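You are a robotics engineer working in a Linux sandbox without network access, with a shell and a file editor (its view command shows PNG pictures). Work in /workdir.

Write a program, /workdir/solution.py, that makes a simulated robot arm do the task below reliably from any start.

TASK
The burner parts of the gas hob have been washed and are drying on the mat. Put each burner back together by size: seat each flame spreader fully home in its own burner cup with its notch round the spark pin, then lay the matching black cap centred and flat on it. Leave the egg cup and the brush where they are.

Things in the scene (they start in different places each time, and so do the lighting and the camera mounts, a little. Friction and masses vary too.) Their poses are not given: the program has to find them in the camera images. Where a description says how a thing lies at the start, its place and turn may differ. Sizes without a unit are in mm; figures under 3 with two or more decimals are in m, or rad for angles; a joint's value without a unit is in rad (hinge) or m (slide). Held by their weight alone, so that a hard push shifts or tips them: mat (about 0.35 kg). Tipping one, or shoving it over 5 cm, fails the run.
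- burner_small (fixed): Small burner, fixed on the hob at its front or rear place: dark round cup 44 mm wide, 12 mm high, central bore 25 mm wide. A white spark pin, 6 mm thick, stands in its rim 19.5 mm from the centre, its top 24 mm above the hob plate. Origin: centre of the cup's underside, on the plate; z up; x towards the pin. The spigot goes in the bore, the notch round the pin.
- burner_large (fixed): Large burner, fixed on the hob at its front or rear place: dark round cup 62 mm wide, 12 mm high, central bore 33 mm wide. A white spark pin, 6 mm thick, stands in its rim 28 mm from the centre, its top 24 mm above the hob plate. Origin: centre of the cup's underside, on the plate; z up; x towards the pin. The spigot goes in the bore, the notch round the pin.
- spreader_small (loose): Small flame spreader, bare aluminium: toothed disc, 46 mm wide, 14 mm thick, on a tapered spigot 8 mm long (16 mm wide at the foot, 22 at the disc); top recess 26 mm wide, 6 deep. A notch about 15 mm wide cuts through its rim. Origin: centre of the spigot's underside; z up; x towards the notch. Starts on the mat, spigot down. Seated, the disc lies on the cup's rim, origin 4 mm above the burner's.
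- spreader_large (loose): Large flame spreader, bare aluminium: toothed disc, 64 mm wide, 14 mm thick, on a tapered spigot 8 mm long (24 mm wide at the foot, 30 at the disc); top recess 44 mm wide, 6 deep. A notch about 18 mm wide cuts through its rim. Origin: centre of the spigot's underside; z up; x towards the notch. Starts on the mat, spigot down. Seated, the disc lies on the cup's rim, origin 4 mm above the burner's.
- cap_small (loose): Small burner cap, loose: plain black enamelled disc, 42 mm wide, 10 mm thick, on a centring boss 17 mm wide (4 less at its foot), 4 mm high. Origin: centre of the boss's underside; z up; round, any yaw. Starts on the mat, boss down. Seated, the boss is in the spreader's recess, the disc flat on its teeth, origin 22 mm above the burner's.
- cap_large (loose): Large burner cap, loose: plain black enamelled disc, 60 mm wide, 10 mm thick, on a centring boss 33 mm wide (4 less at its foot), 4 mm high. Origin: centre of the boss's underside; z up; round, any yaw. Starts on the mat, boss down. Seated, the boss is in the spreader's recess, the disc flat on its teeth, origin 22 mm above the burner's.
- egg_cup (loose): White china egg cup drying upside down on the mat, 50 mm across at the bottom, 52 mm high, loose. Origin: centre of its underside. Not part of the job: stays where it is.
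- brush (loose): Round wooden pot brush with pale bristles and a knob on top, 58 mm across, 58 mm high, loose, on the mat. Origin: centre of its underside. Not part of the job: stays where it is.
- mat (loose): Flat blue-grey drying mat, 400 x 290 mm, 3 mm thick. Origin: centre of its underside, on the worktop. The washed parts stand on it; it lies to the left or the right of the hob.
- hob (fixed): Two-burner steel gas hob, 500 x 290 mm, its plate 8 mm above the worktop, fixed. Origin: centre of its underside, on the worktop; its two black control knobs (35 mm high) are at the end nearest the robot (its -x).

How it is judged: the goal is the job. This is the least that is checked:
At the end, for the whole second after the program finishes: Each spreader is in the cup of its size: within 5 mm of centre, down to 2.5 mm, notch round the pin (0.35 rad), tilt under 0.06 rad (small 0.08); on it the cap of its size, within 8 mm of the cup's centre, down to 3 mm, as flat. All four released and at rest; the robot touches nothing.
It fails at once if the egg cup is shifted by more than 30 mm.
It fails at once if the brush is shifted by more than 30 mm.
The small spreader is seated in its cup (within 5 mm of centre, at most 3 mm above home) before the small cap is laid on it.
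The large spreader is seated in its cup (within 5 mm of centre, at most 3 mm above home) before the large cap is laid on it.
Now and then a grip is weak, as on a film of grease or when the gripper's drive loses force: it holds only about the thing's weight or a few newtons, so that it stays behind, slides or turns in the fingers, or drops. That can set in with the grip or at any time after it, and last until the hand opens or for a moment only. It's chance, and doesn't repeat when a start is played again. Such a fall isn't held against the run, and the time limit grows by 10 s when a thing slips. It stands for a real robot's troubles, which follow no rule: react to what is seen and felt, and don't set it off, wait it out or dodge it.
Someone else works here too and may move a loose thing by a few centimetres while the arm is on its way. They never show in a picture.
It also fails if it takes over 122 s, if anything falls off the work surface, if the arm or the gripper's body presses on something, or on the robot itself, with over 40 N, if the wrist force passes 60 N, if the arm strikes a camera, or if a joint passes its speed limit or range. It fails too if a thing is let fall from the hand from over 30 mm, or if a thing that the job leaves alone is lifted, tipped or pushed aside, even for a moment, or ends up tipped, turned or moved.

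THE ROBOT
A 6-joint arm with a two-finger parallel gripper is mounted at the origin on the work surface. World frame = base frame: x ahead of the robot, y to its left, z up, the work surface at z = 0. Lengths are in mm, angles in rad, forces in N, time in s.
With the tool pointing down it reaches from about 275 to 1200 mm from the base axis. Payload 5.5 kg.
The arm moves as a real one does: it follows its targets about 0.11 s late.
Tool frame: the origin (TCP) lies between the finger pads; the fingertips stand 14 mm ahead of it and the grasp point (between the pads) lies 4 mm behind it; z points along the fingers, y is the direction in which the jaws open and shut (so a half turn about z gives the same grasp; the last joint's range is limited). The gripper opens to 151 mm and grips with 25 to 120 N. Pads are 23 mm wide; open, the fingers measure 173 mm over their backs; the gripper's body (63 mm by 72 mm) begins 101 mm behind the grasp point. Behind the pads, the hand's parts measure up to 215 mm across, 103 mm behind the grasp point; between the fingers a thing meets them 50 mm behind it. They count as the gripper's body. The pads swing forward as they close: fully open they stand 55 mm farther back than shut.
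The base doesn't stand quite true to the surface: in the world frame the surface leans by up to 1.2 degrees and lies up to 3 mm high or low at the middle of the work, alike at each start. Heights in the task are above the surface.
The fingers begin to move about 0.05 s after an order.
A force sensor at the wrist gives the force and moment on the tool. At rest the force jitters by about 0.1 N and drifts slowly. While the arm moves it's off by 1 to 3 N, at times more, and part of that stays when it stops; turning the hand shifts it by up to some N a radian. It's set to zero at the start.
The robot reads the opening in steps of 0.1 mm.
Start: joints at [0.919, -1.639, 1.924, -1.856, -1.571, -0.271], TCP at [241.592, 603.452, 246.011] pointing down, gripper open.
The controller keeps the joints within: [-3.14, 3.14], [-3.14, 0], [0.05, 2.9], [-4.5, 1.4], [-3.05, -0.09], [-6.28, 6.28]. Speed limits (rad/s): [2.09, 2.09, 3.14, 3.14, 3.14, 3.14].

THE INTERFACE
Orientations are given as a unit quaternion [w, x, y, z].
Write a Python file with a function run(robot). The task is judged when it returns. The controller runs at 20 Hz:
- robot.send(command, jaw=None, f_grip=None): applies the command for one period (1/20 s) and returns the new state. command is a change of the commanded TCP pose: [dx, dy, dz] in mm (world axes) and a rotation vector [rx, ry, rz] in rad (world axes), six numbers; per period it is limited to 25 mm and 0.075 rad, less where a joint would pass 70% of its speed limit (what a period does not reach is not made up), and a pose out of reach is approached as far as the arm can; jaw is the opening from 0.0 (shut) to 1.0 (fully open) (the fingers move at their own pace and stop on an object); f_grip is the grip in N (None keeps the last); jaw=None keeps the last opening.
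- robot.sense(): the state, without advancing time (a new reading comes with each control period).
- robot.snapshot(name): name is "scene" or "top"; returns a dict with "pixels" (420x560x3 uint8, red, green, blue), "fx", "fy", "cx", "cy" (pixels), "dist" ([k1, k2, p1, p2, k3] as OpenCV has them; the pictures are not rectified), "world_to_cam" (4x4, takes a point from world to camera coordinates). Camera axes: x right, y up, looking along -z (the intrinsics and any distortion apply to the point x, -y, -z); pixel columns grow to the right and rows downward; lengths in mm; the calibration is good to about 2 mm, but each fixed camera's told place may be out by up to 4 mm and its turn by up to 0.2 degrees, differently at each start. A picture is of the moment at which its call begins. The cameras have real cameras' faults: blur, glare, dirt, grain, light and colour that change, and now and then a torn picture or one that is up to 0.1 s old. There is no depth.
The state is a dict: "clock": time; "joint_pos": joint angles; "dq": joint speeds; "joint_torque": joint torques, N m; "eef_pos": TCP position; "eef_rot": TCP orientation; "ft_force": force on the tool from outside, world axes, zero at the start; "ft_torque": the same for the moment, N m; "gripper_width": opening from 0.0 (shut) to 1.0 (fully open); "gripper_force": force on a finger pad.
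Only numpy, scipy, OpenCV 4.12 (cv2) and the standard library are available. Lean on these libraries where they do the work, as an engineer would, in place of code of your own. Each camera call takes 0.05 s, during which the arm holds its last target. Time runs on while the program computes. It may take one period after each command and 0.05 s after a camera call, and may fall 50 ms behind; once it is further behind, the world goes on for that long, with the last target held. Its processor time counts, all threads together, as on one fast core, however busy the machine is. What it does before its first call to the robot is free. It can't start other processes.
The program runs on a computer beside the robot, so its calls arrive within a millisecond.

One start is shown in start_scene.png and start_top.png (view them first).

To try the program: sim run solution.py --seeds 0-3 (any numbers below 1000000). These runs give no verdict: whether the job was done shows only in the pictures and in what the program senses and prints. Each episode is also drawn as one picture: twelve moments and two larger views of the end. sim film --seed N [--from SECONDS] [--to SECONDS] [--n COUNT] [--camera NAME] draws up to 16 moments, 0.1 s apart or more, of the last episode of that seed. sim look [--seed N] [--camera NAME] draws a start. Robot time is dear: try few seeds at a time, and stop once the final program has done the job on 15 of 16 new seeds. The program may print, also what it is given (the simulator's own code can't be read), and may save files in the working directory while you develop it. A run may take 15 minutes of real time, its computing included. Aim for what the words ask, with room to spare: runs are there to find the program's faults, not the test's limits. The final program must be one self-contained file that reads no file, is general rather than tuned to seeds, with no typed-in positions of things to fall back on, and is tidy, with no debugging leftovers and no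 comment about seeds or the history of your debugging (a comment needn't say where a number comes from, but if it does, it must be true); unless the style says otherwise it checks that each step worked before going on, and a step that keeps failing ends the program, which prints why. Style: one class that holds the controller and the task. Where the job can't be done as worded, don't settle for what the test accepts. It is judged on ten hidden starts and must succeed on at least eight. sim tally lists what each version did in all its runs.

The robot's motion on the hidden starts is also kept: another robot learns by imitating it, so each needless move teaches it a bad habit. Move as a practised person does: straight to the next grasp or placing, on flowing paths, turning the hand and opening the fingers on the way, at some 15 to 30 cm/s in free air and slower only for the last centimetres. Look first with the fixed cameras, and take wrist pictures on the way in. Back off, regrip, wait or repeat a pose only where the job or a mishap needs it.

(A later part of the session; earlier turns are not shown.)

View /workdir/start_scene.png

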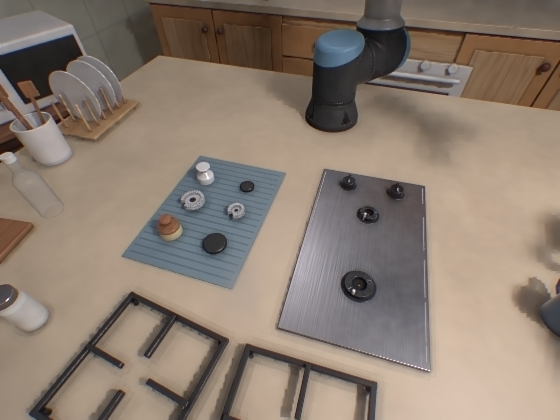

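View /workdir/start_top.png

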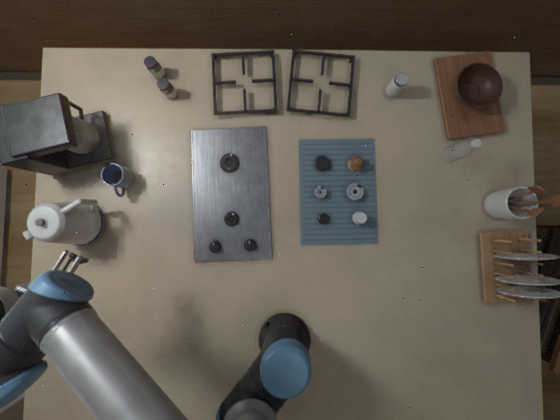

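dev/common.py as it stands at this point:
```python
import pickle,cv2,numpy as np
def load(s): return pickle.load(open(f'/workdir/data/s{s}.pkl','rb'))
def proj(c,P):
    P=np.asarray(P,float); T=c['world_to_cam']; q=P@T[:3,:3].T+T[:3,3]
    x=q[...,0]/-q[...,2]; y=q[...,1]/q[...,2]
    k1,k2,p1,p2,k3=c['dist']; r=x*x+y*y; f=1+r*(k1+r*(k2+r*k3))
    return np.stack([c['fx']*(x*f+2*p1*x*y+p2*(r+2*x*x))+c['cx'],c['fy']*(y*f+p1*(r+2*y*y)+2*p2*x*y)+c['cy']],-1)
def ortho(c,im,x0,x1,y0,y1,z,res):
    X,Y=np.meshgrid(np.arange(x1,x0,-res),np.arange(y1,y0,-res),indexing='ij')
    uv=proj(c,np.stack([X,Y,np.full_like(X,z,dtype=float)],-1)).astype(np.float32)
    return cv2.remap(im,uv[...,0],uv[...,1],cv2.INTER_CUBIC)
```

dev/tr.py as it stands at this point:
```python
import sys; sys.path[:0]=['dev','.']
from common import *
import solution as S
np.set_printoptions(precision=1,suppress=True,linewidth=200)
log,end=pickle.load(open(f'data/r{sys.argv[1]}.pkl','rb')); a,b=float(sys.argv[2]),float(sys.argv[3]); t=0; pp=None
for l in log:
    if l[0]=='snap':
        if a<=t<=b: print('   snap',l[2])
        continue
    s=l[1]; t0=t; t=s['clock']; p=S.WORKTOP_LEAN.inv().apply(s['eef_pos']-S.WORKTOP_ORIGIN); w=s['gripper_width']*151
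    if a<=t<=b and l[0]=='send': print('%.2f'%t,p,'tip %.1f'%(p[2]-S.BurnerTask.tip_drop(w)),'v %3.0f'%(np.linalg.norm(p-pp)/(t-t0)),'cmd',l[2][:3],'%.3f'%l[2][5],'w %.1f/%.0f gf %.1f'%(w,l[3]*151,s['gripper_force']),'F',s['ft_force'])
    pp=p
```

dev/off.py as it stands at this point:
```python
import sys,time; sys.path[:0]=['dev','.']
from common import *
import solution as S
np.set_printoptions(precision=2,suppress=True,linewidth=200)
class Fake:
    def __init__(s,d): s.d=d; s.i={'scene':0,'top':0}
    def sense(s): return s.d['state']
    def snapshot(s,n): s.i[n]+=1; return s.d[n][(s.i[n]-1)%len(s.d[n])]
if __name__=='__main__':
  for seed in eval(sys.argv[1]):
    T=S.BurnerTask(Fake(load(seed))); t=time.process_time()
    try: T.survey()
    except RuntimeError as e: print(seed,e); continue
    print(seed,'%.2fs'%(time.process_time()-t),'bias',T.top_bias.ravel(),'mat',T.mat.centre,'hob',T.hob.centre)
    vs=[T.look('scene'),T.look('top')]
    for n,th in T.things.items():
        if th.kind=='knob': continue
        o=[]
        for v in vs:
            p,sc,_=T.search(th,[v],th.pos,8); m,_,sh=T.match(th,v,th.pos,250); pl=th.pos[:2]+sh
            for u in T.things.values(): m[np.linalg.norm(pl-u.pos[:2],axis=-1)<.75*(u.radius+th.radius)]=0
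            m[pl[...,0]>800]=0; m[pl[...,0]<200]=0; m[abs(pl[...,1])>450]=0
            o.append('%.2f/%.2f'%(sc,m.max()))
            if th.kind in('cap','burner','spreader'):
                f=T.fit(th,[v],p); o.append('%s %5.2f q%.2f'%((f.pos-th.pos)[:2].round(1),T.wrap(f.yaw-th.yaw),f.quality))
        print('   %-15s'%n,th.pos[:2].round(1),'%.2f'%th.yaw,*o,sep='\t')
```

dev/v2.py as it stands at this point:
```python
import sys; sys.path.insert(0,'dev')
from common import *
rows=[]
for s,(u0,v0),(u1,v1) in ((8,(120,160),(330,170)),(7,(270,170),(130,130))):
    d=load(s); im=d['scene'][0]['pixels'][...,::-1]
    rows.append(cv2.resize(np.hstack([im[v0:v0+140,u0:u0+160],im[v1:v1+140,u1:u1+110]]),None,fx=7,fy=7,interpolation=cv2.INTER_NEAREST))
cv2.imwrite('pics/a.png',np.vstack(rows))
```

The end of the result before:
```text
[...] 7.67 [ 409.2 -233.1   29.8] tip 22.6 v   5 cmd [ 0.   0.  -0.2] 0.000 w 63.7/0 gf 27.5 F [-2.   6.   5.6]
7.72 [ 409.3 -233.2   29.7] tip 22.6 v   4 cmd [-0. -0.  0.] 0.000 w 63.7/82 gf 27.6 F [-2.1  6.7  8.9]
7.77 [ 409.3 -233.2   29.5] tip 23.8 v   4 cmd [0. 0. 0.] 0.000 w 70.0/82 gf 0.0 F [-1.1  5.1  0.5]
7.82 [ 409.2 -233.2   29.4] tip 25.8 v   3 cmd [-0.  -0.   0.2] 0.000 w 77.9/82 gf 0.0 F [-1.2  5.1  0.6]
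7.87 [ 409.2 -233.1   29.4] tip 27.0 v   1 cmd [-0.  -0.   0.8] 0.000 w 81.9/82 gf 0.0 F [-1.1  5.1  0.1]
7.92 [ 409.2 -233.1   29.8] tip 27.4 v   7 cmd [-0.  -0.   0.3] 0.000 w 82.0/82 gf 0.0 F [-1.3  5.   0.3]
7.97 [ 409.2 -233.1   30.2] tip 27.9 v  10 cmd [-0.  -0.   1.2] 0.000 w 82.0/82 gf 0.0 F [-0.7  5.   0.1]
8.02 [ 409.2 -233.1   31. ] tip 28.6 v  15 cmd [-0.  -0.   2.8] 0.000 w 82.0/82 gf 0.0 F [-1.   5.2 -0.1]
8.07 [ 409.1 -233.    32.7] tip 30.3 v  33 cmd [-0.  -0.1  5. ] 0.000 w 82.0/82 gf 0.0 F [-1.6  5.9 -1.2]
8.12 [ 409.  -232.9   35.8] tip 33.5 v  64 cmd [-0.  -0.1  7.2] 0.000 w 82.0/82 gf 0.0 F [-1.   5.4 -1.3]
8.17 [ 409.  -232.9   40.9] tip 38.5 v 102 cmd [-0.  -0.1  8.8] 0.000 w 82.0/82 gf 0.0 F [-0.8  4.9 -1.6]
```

```bash
cd /workdir; cat > dev/snaps.py <<'E'
import sys; sys.path[:0]=['dev','.']
from common import *
rows=[]
for seed in sys.argv[1:]:
    log,end=pickle.load(open(f'data/r{seed}.pkl','rb')); t=[]; n=0
    for l in log:
        if l[0]!='snap': s=l[1]; continue
        n+=1
        if n<=6 or l[2]!='scene': continue
        u,v=proj(l[1],s['eef_pos']*[1,1,0]+[0,0,30]).astype(int); im=cv2.getRectSubPix(l[1]['pixels'][...,::-1].copy(),(76,76),(float(u),float(v)-8))
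        im=cv2.resize(im,None,fx=4,fy=4,interpolation=cv2.INTER_CUBIC); cv2.putText(im,'%s %.2f'%(seed,s['clock']),(3,14),0,.5,(0,255,255)); t.append(im)
    t+=[t[0]*0]*(-len(t)%6); rows+=[np.hstack(t[i:i+6]) for i in range(0,len(t),6)]
cv2.imwrite('pics/a.png',np.vstack(rows))
E
python3 dev/snaps.py 0 2; python3 - <<'E'
import sys; sys.path[:0]=['dev','.']
from common import *
for s in range(12):
    d=load(s)
    for n in ('scene','top'):
        A=np.array([cv2.GaussianBlur(c['pixels'].mean(2),None,1.5) for c in d[n]]); M=np.median(A,0)
        for i,a in enumerate(A):
            g=(a.mean(1)/M.mean(1))[:,None]; e=np.abs(a-M*g).mean(1); 
            if e.max()>3.5: r=np.where(e>e.max()/2)[0]; print(s,n,i,e.max().round(1),np.median(e).round(1),r.min(),r.max(),cv2.phaseCorrelate(M[r.min():r.max()+2],a[r.min():r.max()+2])[0])
E
python3 dev/tr.py 2 0 5.2 | cut -c1-90
```

View /workdir/pics/a.png

```text
9 top 4 4.7 1.7 58 219 (0.005790425066891203, 0.011768863250637196)
11 top 0 7.5 1.9 43 277 (0.004975293244854129, -0.0013633043200798056)
11 top 1 9.9 2.1 96 222 (0.00607523027656498, -0.001582295703386194)
11 top 2 10.6 3.5 51 236 (0.0035308526040580546, -0.004097701479579996)
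11 top 3 10.9 4.2 51 202 (0.007293529348714856, -0.01083642386142003)
11 top 4 12.7 2.7 78 212 (-0.005133702950388397, 0.005357237919440649)
11 top 5 7.6 2.0 38 267 (0.004990814072925787, -0.0026833639134622445)
   snap scene
   snap scene
   snap scene
   snap top
   snap top
   snap top
0.74 [242.8 607.2 237.5] tip 278.4 v   0 cmd [ 0.1 -0.3  0. ] -0.000 w 150.9/82 gf 0.0 F [
0.79 [242.9 607.1 237.5] tip 272.6 v   3 cmd [ 0.6 -1.4  0.2] -0.001 w 146.6/82 gf 0.0 F [
0.84 [243.1 606.2 237.6] tip 266.8 v  18 cmd [ 1.5 -3.4  0.4] -0.003 w 141.0/82 gf 0.0 F [
0.89 [243.9 604.2 237.8] tip 261.3 v  45 cmd [ 2.6 -5.9  0.5] -0.006 w 134.6/82 gf 0.0 F [
0.94 [245.6 600.3 238.3] tip 256.3 v  85 cmd [ 3.7 -8.5  0.5] -0.008 w 127.1/82 gf 0.0 F [
0.99 [248.3 594.2 238.7] tip 251.7 v 134 cmd [  4.6 -10.5   0.2] -0.010 w 118.9/82 gf 0.0 
1.04 [252.1 586.  239.3] tip 247.6 v 181 cmd [  5.1 -11.5  -0.2] -0.011 w 109.8/82 gf 0.0 
1.09 [256.5 576.  239.6] tip 243.6 v 218 cmd [  5.2 -11.9  -0.7] -0.011 w 100.1/82 gf 0.0 
1.14 [261.4 565.  239.5] tip 239.5 v 241 cmd [  5.2 -11.9  -1.1] -0.011 w 89.7/82 gf 0.0 F
1.19 [266.5 553.5 239. ] tip 236.7 v 253 cmd [  5.2 -11.8  -1.3] -0.011 w 82.5/82 gf 0.0 F
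1.24 [271.7 541.7 238.1] tip 235.7 v 257 cmd [  5.2 -11.8  -1.4] -0.011 w 82.0/82 gf 0.0 F
1.29 [276.9 529.9 237.1] tip 234.7 v 259 cmd [  5.2 -11.8  -1.5] -0.011 w 82.0/82 gf 0.0 F
1.34 [282.1 518.1 235.9] tip 233.5 v 260 cmd [  5.2 -11.8  -1.5] -0.011 w 82.0/82 gf 0.0 F
1.39 [287.3 506.2 234.6] tip 232.2 v 260 cmd [  5.2 -11.8  -1.6] -0.011 w 82.0/82 gf 0.0 F
1.44 [292.5 494.4 233.2] tip 230.9 v 260 cmd [  5.2 -11.8  -1.7] -0.011 w 82.0/82 gf 0.0 F
1.49 [297.7 482.5 231.8] tip 229.4 v 260 cmd [  5.2 -11.8  -1.7] -0.011 w 82.0/82 gf 0.0 F
1.54 [302.8 470.7 230.3] tip 227.9 v 260 cmd [  5.2 -11.8  -1.7] -0.011 w 82.0/82 gf 0.0 F
1.59 [308.  458.9 228.8] tip 226.4 v 260 cmd [  5.2 -11.8  -1.8] -0.011 w 82.0/82 gf 0.0 F
1.64 [313.2 447.  227.2] tip 224.8 v 260 cmd [  5.2 -11.8  -1.8] -0.011 w 82.0/82 gf 0.0 F
1.69 [318.4 435.2 225.5] tip 223.2 v 260 cmd [  5.2 -11.8  -1.8] -0.011 w 82.0/82 gf 0.0 F
1.74 [323.6 423.4 223.9] tip 221.5 v 260 cmd [  5.2 -11.8  -1.9] -0.011 w 82.0/82 gf 0.0 F
1.79 [328.7 411.6 222.2] tip 219.8 v 260 cmd [  5.2 -11.8  -1.9] -0.011 w 82.0/82 gf 0.0 F
1.84 [333.9 399.8 220.4] tip 218.1 v 260 cmd [  5.2 -11.8  -1.9] -0.011 w 82.0/82 gf 0.0 F
1.89 [339.1 388.  218.7] tip 216.3 v 260 cmd [  5.2 -11.8  -2. ] -0.011 w 82.0/82 gf 0.0 F
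1.94 [344.3 376.2 216.9] tip 214.5 v 260 cmd [  5.2 -11.8  -2. ] -0.011 w 82.0/82 gf 0.0 F
1.99 [349.4 364.5 215.1] tip 212.7 v 260 cmd [  5.2 -11.8  -2. ] -0.011 w 82.0/82 gf 0.0 F
2.04 [354.6 352.7 213.3] tip 210.9 v 260 cmd [  5.2 -11.8  -2. ] -0.011 w 82.0/82 gf 0.0 F
2.09 [359.8 340.9 211.4] tip 209.0 v 260 cmd [  5.2 -11.7  -2. ] -0.011 w 82.0/82 gf 0.0 F
2.14 [364.9 329.1 209.5] tip 207.2 v 260 cmd [  5.2 -11.7  -2.1] -0.011 w 82.0/82 gf 0.0 F
2.19 [370.1 317.4 207.6] tip 205.3 v 260 cmd [  5.2 -11.7  -2.1] -0.011 w 82.0/82 gf 0.0 F
2.24 [375.3 305.6 205.7] tip 203.3 v 260 cmd [  5.2 -11.7  -2.1] -0.011 w 82.0/82 gf 0.0 F
2.29 [380.5 293.8 203.9] tip 201.5 v 260 cmd [  5.2 -11.7  -2.1] -0.011 w 82.0/82 gf 0.0 F
2.34 [385.6 282.1 201.9] tip 199.5 v 260 cmd [  5.2 -11.7  -2.1] -0.011 w 82.0/82 gf 0.0 F
2.39 [390.7 270.3 199.9] tip 197.5 v 260 cmd [  5.2 -11.7  -2.2] -0.011 w 82.0/82 gf 0.0 F
2.44 [395.9 258.5 197.9] tip 195.5 v 260 cmd [  5.2 -11.7  -2.2] -0.011 w 82.0/82 gf 0.0 F
2.49 [401.  246.8 195.9] tip 193.5 v 260 cmd [  5.2 -11.7  -2.2] -0.011 w 82.0/82 gf 0.0 F
2.54 [406.2 235.  193.8] tip 191.5 v 260 cmd [  5.2 -11.7  -2.2] -0.011 w 82.0/82 gf 0.0 F
2.59 [411.4 223.3 191.8] tip 189.4 v 260 cmd [  5.2 -11.7  -2.2] -0.011 w 82.0/82 gf 0.0 F
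2.64 [416.5 211.5 189.7] tip 187.3 v 260 cmd [  5.2 -11.7  -2.2] -0.011 w 82.0/82 gf 0.0 F
2.69 [421.7 199.8 187.7] tip 185.3 v 260 cmd [  5.2 -11.7  -2.3] -0.011 w 82.0/82 gf 0.0 F
2.74 [426.8 188.  185.5] tip 183.1 v 260 cmd [  5.2 -11.7  -2.3] -0.011 w 82.0/82 gf 0.0 F
2.79 [432.  176.3 183.4] tip 181.0 v 260 cmd [  5.2 -11.7  -2.3] -0.011 w 82.0/82 gf 0.0 F
2.84 [437.1 164.6 181.3] tip 179.0 v 260 cmd [  5.2 -11.7  -2.3] -0.011 w 82.0/82 gf 0.0 F
2.89 [442.3 152.8 179.2] tip 176.8 v 260 cmd [  5.2 -11.7  -2.3] -0.011 w 82.0/82 gf 0.0 F
2.94 [447.4 141.1 177. ] tip 174.7 v 260 cmd [  5.2 -11.7  -2.3] -0.011 w 82.0/82 gf 0.0 F
2.99 [452.6 129.3 174.9] tip 172.5 v 260 cmd [  5.2 -11.7  -2.4] -0.011 w 82.0/82 gf 0.0 F
3.04 [457.7 117.6 172.7] tip 170.3 v 260 cmd [  5.2 -11.7  -2.4] -0.011 w 82.0/82 gf 0.0 F
3.09 [462.8 105.9 170.5] tip 168.1 v 260 cmd [  5.2 -11.7  -2.4] -0.011 w 82.0/82 gf 0.0 F
3.14 [468.   94.2 168.3] tip 165.9 v 260 cmd [  5.2 -11.7  -2.4] -0.011 w 82.0/82 gf 0.0 F
3.19 [473.1  82.4 166. ] tip 163.6 v 260 cmd [  5.2 -11.7  -2.4] -0.011 w 82.0/82 gf 0.0 F
3.24 [478.3  70.7 163.8] tip 161.4 v 260 cmd [  5.2 -11.7  -2.4] -0.011 w 82.0/82 gf 0.0 F
3.29 [483.4  59.  161.5] tip 159.1 v 260 cmd [  5.1 -11.7  -2.5] -0.011 w 82.0/82 gf 0.0 F
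3.34 [488.5  47.3 159.2] tip 156.8 v 260 cmd [  5.1 -11.7  -2.5] -0.011 w 82.0/82 gf 0.0 F
3.39 [493.7  35.6 156.9] tip 154.5 v 260 cmd [  5.1 -11.7  -2.5] -0.011 w 82.0/82 gf 0.0 F
3.44 [498.8  23.8 154.6] tip 152.2 v 260 cmd [  5.1 -11.7  -2.5] -0.011 w 82.0/82 gf 0.0 F
3.49 [503.9  12.1 152.3] tip 149.9 v 260 cmd [  5.1 -11.7  -2.5] -0.011 w 82.0/82 gf 0.0 F
3.54 [509.1   0.4 149.9] tip 147.5 v 260 cmd [  5.1 -11.7  -2.6] -0.011 w 82.0/82 gf 0.0 F
3.59 [514.2 -11.3 147.6] tip 145.2 v 260 cmd [  5.1 -11.7  -2.6] -0.011 w 82.0/82 gf 0.0 F
3.64 [519.3 -23.  145.2] tip 142.8 v 260 cmd [  5.1 -11.7  -2.6] -0.011 w 82.0/82 gf 0.0 F
3.69 [524.4 -34.7 142.7] tip 140.4 v 260 cmd [  5.1 -11.7  -2.6] -0.011 w 82.0/82 gf 0.0 F
3.74 [529.6 -46.4 140.3] tip 137.9 v 260 cmd [  5.1 -11.6  -2.6] -0.011 w 82.0/82 gf 0.0 F
3.79 [534.7 -58.1 137.8] tip 135.5 v 260 cmd [  5.1 -11.6  -2.7] -0.011 w 82.0/82 gf 0.0 F
3.84 [539.8 -69.8 135.4] tip 133.0 v 260 cmd [  5.1 -11.6  -2.7] -0.011 w 82.0/82 gf 0.0 F
3.89 [544.9 -81.5 132.9] tip 130.5 v 260 cmd [  5.1 -11.6  -2.7] -0.011 w 82.0/82 gf 0.0 F
3.94 [550.  -93.1 130.3] tip 128.0 v 260 cmd [  5.1 -11.6  -2.7] -0.011 w 82.0/82 gf 0.0 F
3.99 [ 555.2 -104.8  127.8] tip 125.4 v 260 cmd [  5.1 -11.6  -2.8] -0.011 w 82.0/82 gf 0.
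4.04 [ 560.3 -116.5  125.2] tip 122.8 v 260 cmd [  5.1 -11.6  -2.8] -0.011 w 82.0/82 gf 0.
4.09 [ 565.4 -128.1  122.6] tip 120.2 v 260 cmd [  5.1 -11.6  -2.8] -0.011 w 82.0/82 gf 0.
4.14 [ 570.5 -139.8  119.9] tip 117.6 v 260 cmd [  5.1 -11.6  -2.9] -0.011 w 82.0/82 gf 0.
4.19 [ 575.6 -151.5  117.3] tip 114.9 v 260 cmd [  5.1 -11.6  -2.9] -0.011 w 82.0/82 gf 0.
4.24 [ 580.7 -163.1  114.5] tip 112.2 v 260 cmd [  5.1 -11.6  -3. ] -0.011 w 82.0/82 gf 0.
4.29 [ 585.8 -174.7  111.8] tip 109.4 v 260 cmd [  5.1 -11.6  -3. ] -0.011 w 82.0/82 gf 0.
4.34 [ 590.9 -186.4  109. ] tip 106.6 v 260 cmd [  5.1 -11.6  -3.1] -0.011 w 82.0/82 gf 0.
   snap scene
4.44 [ 598.9 -205.1  104.2] tip 101.9 v 209 cmd [  5.1 -11.5  -3.1] -0.011 w 82.0/82 gf 0.
4.49 [ 602.3 -212.7  102.3] tip 99.9 v 171 cmd [  5.1 -11.5  -3.2] -0.011 w 82.0/82 gf 0.0
4.54 [ 606.6 -222.4   99.8] tip 97.4 v 217 cmd [  5.1 -11.5  -3.3] -0.011 w 82.0/82 gf 0.0
4.59 [ 611.4 -233.2   97. ] tip 94.6 v 243 cmd [  5.1 -11.5  -3.4] -0.011 w 82.0/82 gf 0.0
4.64 [ 616.4 -244.4   93.9] tip 91.5 v 254 cmd [  5.  -11.4  -3.5] -0.011 w 82.0/82 gf 0.0
4.69 [ 621.4 -255.8   90.7] tip 88.3 v 258 cmd [  4.9 -11.   -3.7] -0.011 w 82.0/82 gf 0.0
4.74 [ 626.3 -267.1   87.2] tip 84.9 v 256 cmd [ 4.4 -9.9 -4.2] -0.010 w 82.0/82 gf 0.0 F 
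4.79 [ 631.  -277.8   83.5] tip 81.1 v 246 cmd [ 3.5 -7.9 -5. ] -0.008 w 82.0/82 gf 0.0 F 
4.84 [ 635.2 -287.4   79.2] tip 76.8 v 225 cmd [ 2.4 -5.4 -6. ] -0.005 w 82.0/82 gf 0.0 F 
4.89 [ 638.5 -295.    74.1] tip 71.7 v 196 cmd [ 1.4 -3.  -7. ] -0.003 w 82.0/82 gf 0.0 F 
4.94 [ 640.9 -300.5   68.1] tip 65.7 v 169 cmd [ 0.6 -1.1 -7.5] -0.001 w 82.0/82 gf 0.0 F 
   snap scene
5.04 [ 642.5 -305.1   56.6] tip 54.3 v 125 cmd [ 0.2 -0.2 -7.5] -0.000 w 82.0/82 gf 0.0 F 
5.09 [ 643.1 -306.    52. ] tip 49.6 v  95 cmd [ 0.   0.1 -6.8] 0.000 w 82.0/82 gf 0.0 F [
5.14 [ 643.4 -306.3   46.2] tip 43.8 v 116 cmd [ 0.   0.1 -5.8] 0.000 w 82.0/82 gf 0.0 F [
5.19 [ 643.3 -306.4   40.1] tip 37.7 v 122 cmd [ 0.   0.1 -4.7] 0.000 w 82.0/82 gf 0.0 F [
```

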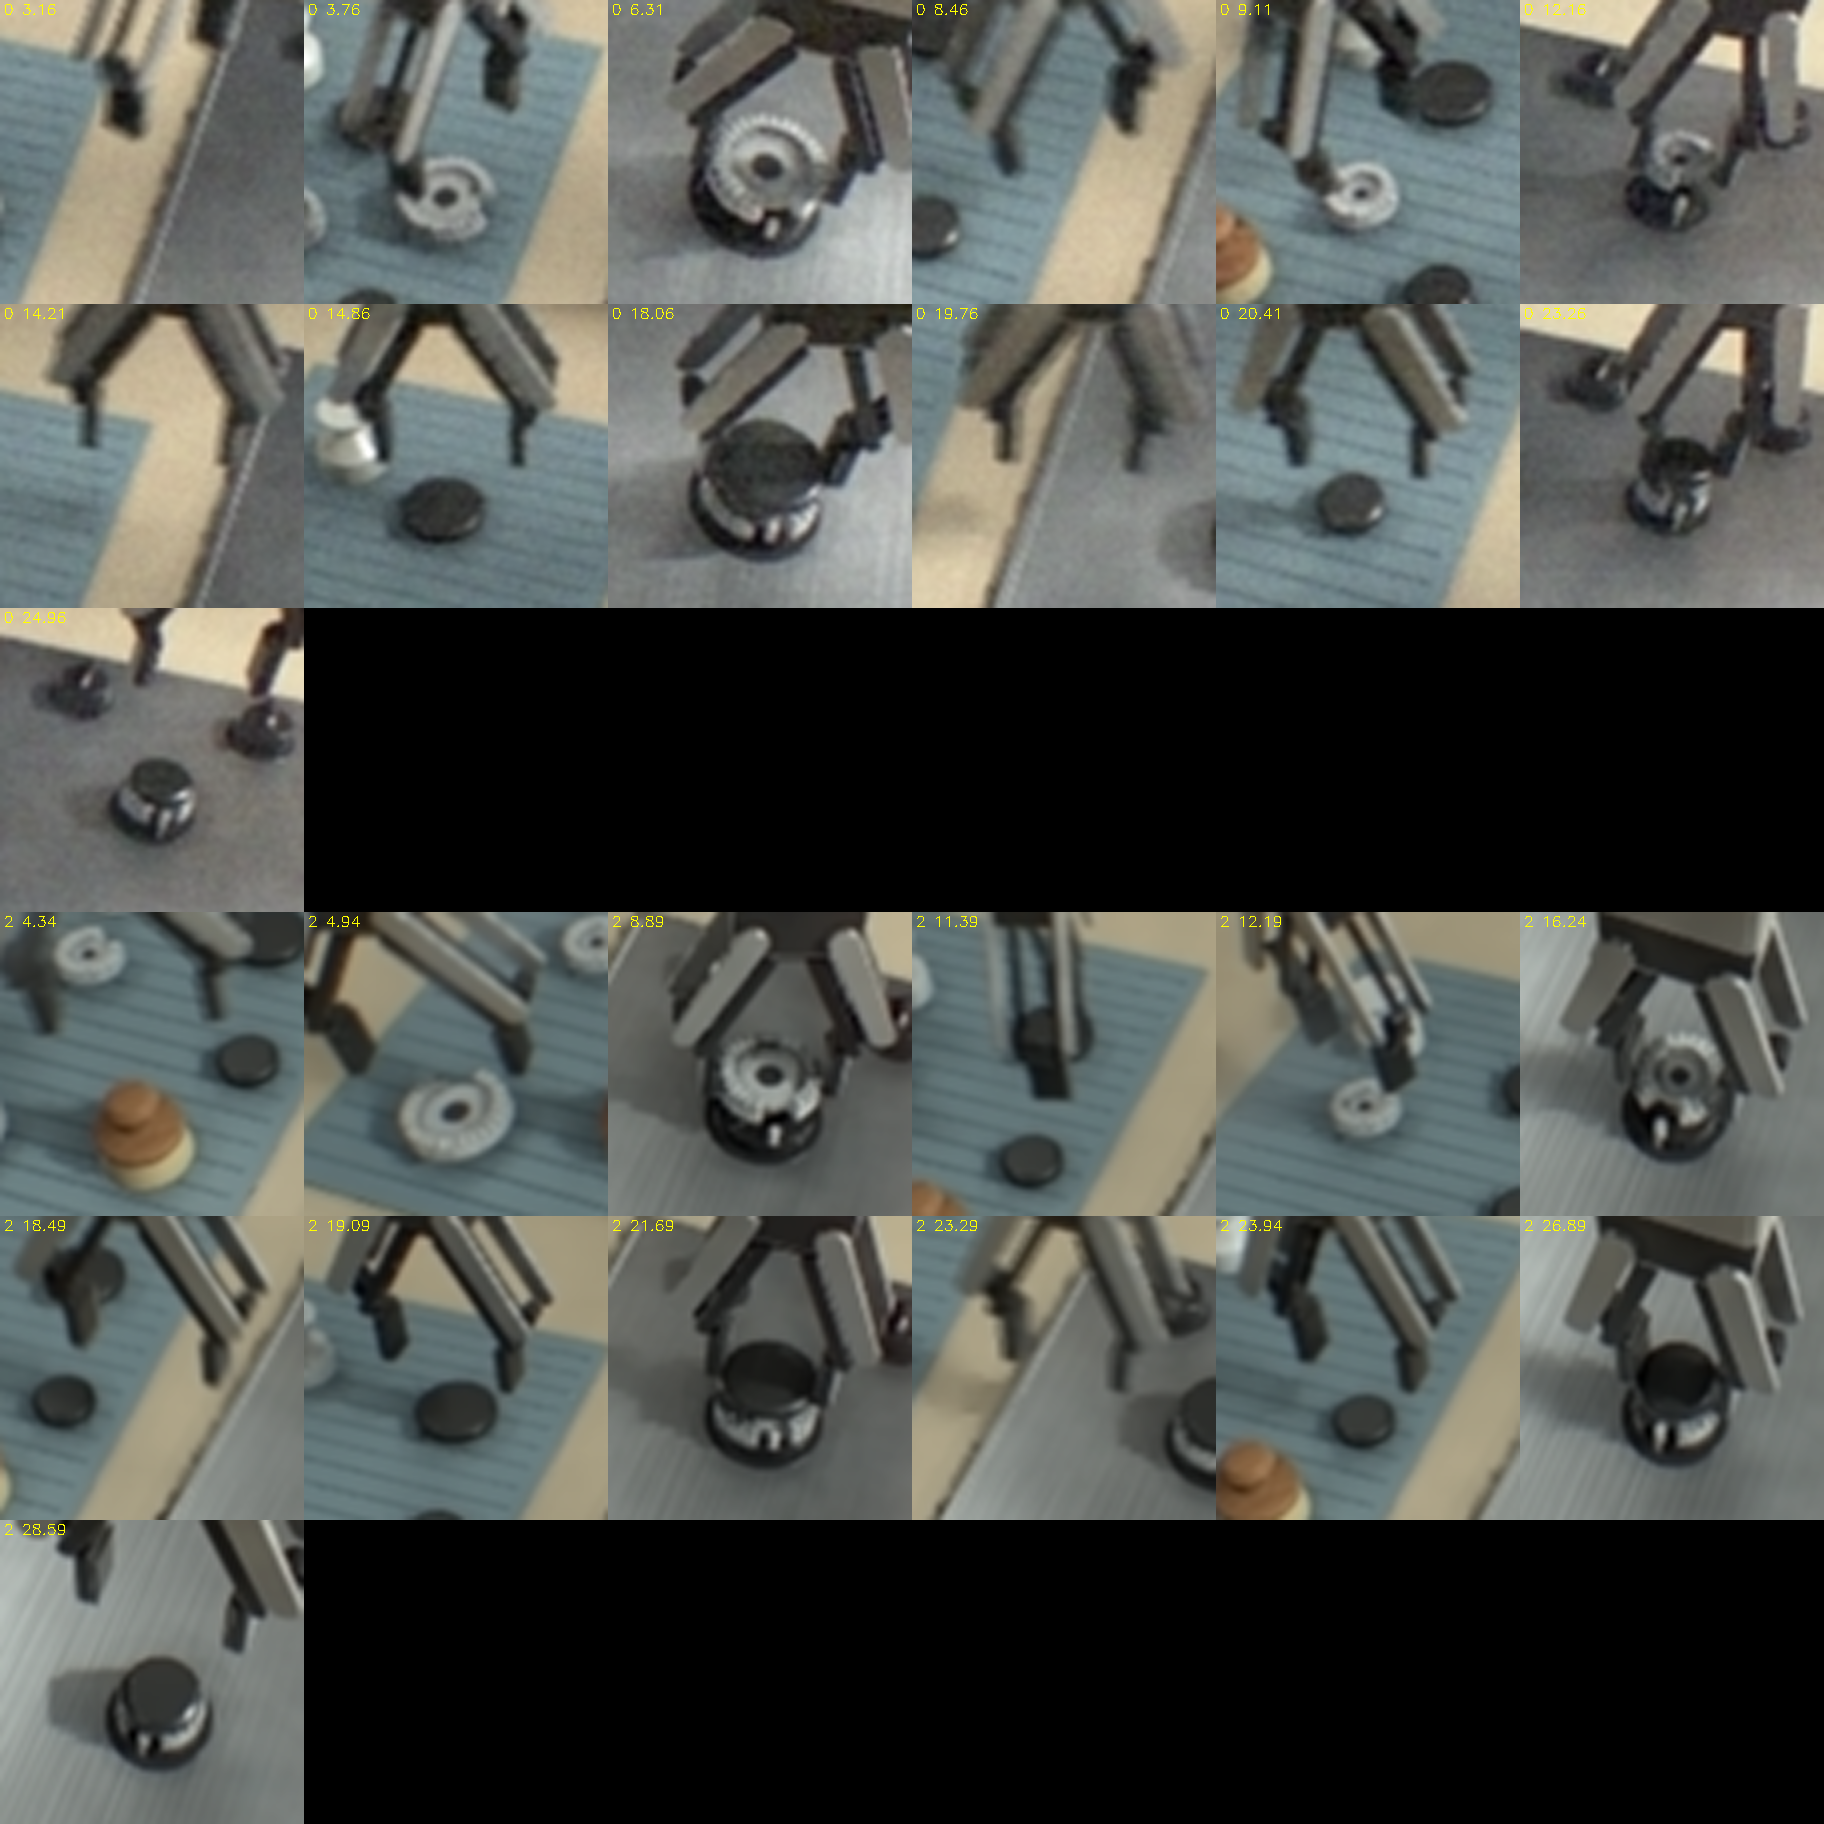

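```bash
cd /workdir; cat > dev/prof.py <<'E'
from off import *
rows=[]
for name in ('egg_cup','brush','knob_left'):
  row=[]
  for seed in (1,3,6,7,11):
    T=S.BurnerTask(Fake(load(seed))); T.survey(); th=T.things[name]; vs=[T.look('scene',3),T.look('top',3)]
    p=T.search(th,[vs[1]],th.pos,12)[0]; q=T.search(th,[vs[0]],th.pos,12)[0]; print(name,seed,(q-p)[:2],(th.pos-p)[:2])
    c=T.project(vs[0],p+[0,0,25]); im=cv2.getRectSubPix(load(seed)['scene'][0]['pixels'][...,::-1].copy(),(45,45),tuple(map(float,c)))
    im=cv2.resize(im,None,fx=8,fy=8,interpolation=cv2.INTER_CUBIC); im=np.clip(im*(130/im.mean()),0,255).astype(np.uint8)
    for z,r,*_ in th.rings:
        a=np.arange(0,6.3,.15); uv=(T.project(vs[0],p+np.c_[r*np.cos(a),r*np.sin(a),a*0+z])-c+22.5)*8
        for u in uv: im[int(np.clip(u[1],0,359)),int(np.clip(u[0],0,359))]=(0,0,255)
    row.append(im)
  rows.append(np.hstack(row))
cv2.imwrite('pics/a.png',np.vstack(rows))
E
python3 dev/prof.py
```

View /workdir/pics/a.png

```text
egg_cup 1 [-3.76 -0.65] [-3.53  0.42]
egg_cup 3 [-2.1  -1.02] [-1.88 -1.47]
egg_cup 6 [-2.81 -1.86] [-4.3 -1.1]
egg_cup 7 [-4.07 -2.01] [-7.79 -1.22]
egg_cup 11 [-3.32 -1.74] [-6.2  -2.03]
brush 1 [-1.53 -0.1 ] [-2.79 -0.29]
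brush 3 [ 1.1  -0.42] [-0.94 -0.5 ]
brush 6 [-1.98 -2.55] [ 1.55 -1.3 ]
brush 7 [ 0.79 -0.83] [ 0.52 -1.37]
brush 11 [-1.16  0.28] [-1.06  0.14]
knob_left 1 [-0.28  1.1 ] [-2.31  0.14]
knob_left 3 [2.54 1.1 ] [2.73 1.06]
knob_left 6 [0.12 1.09] [0.66 0.62]
knob_left 7 [0.26 0.19] [-0.13 -0.25]
knob_left 11 [ 1.69 -0.18] [1.33 0.  ]
```

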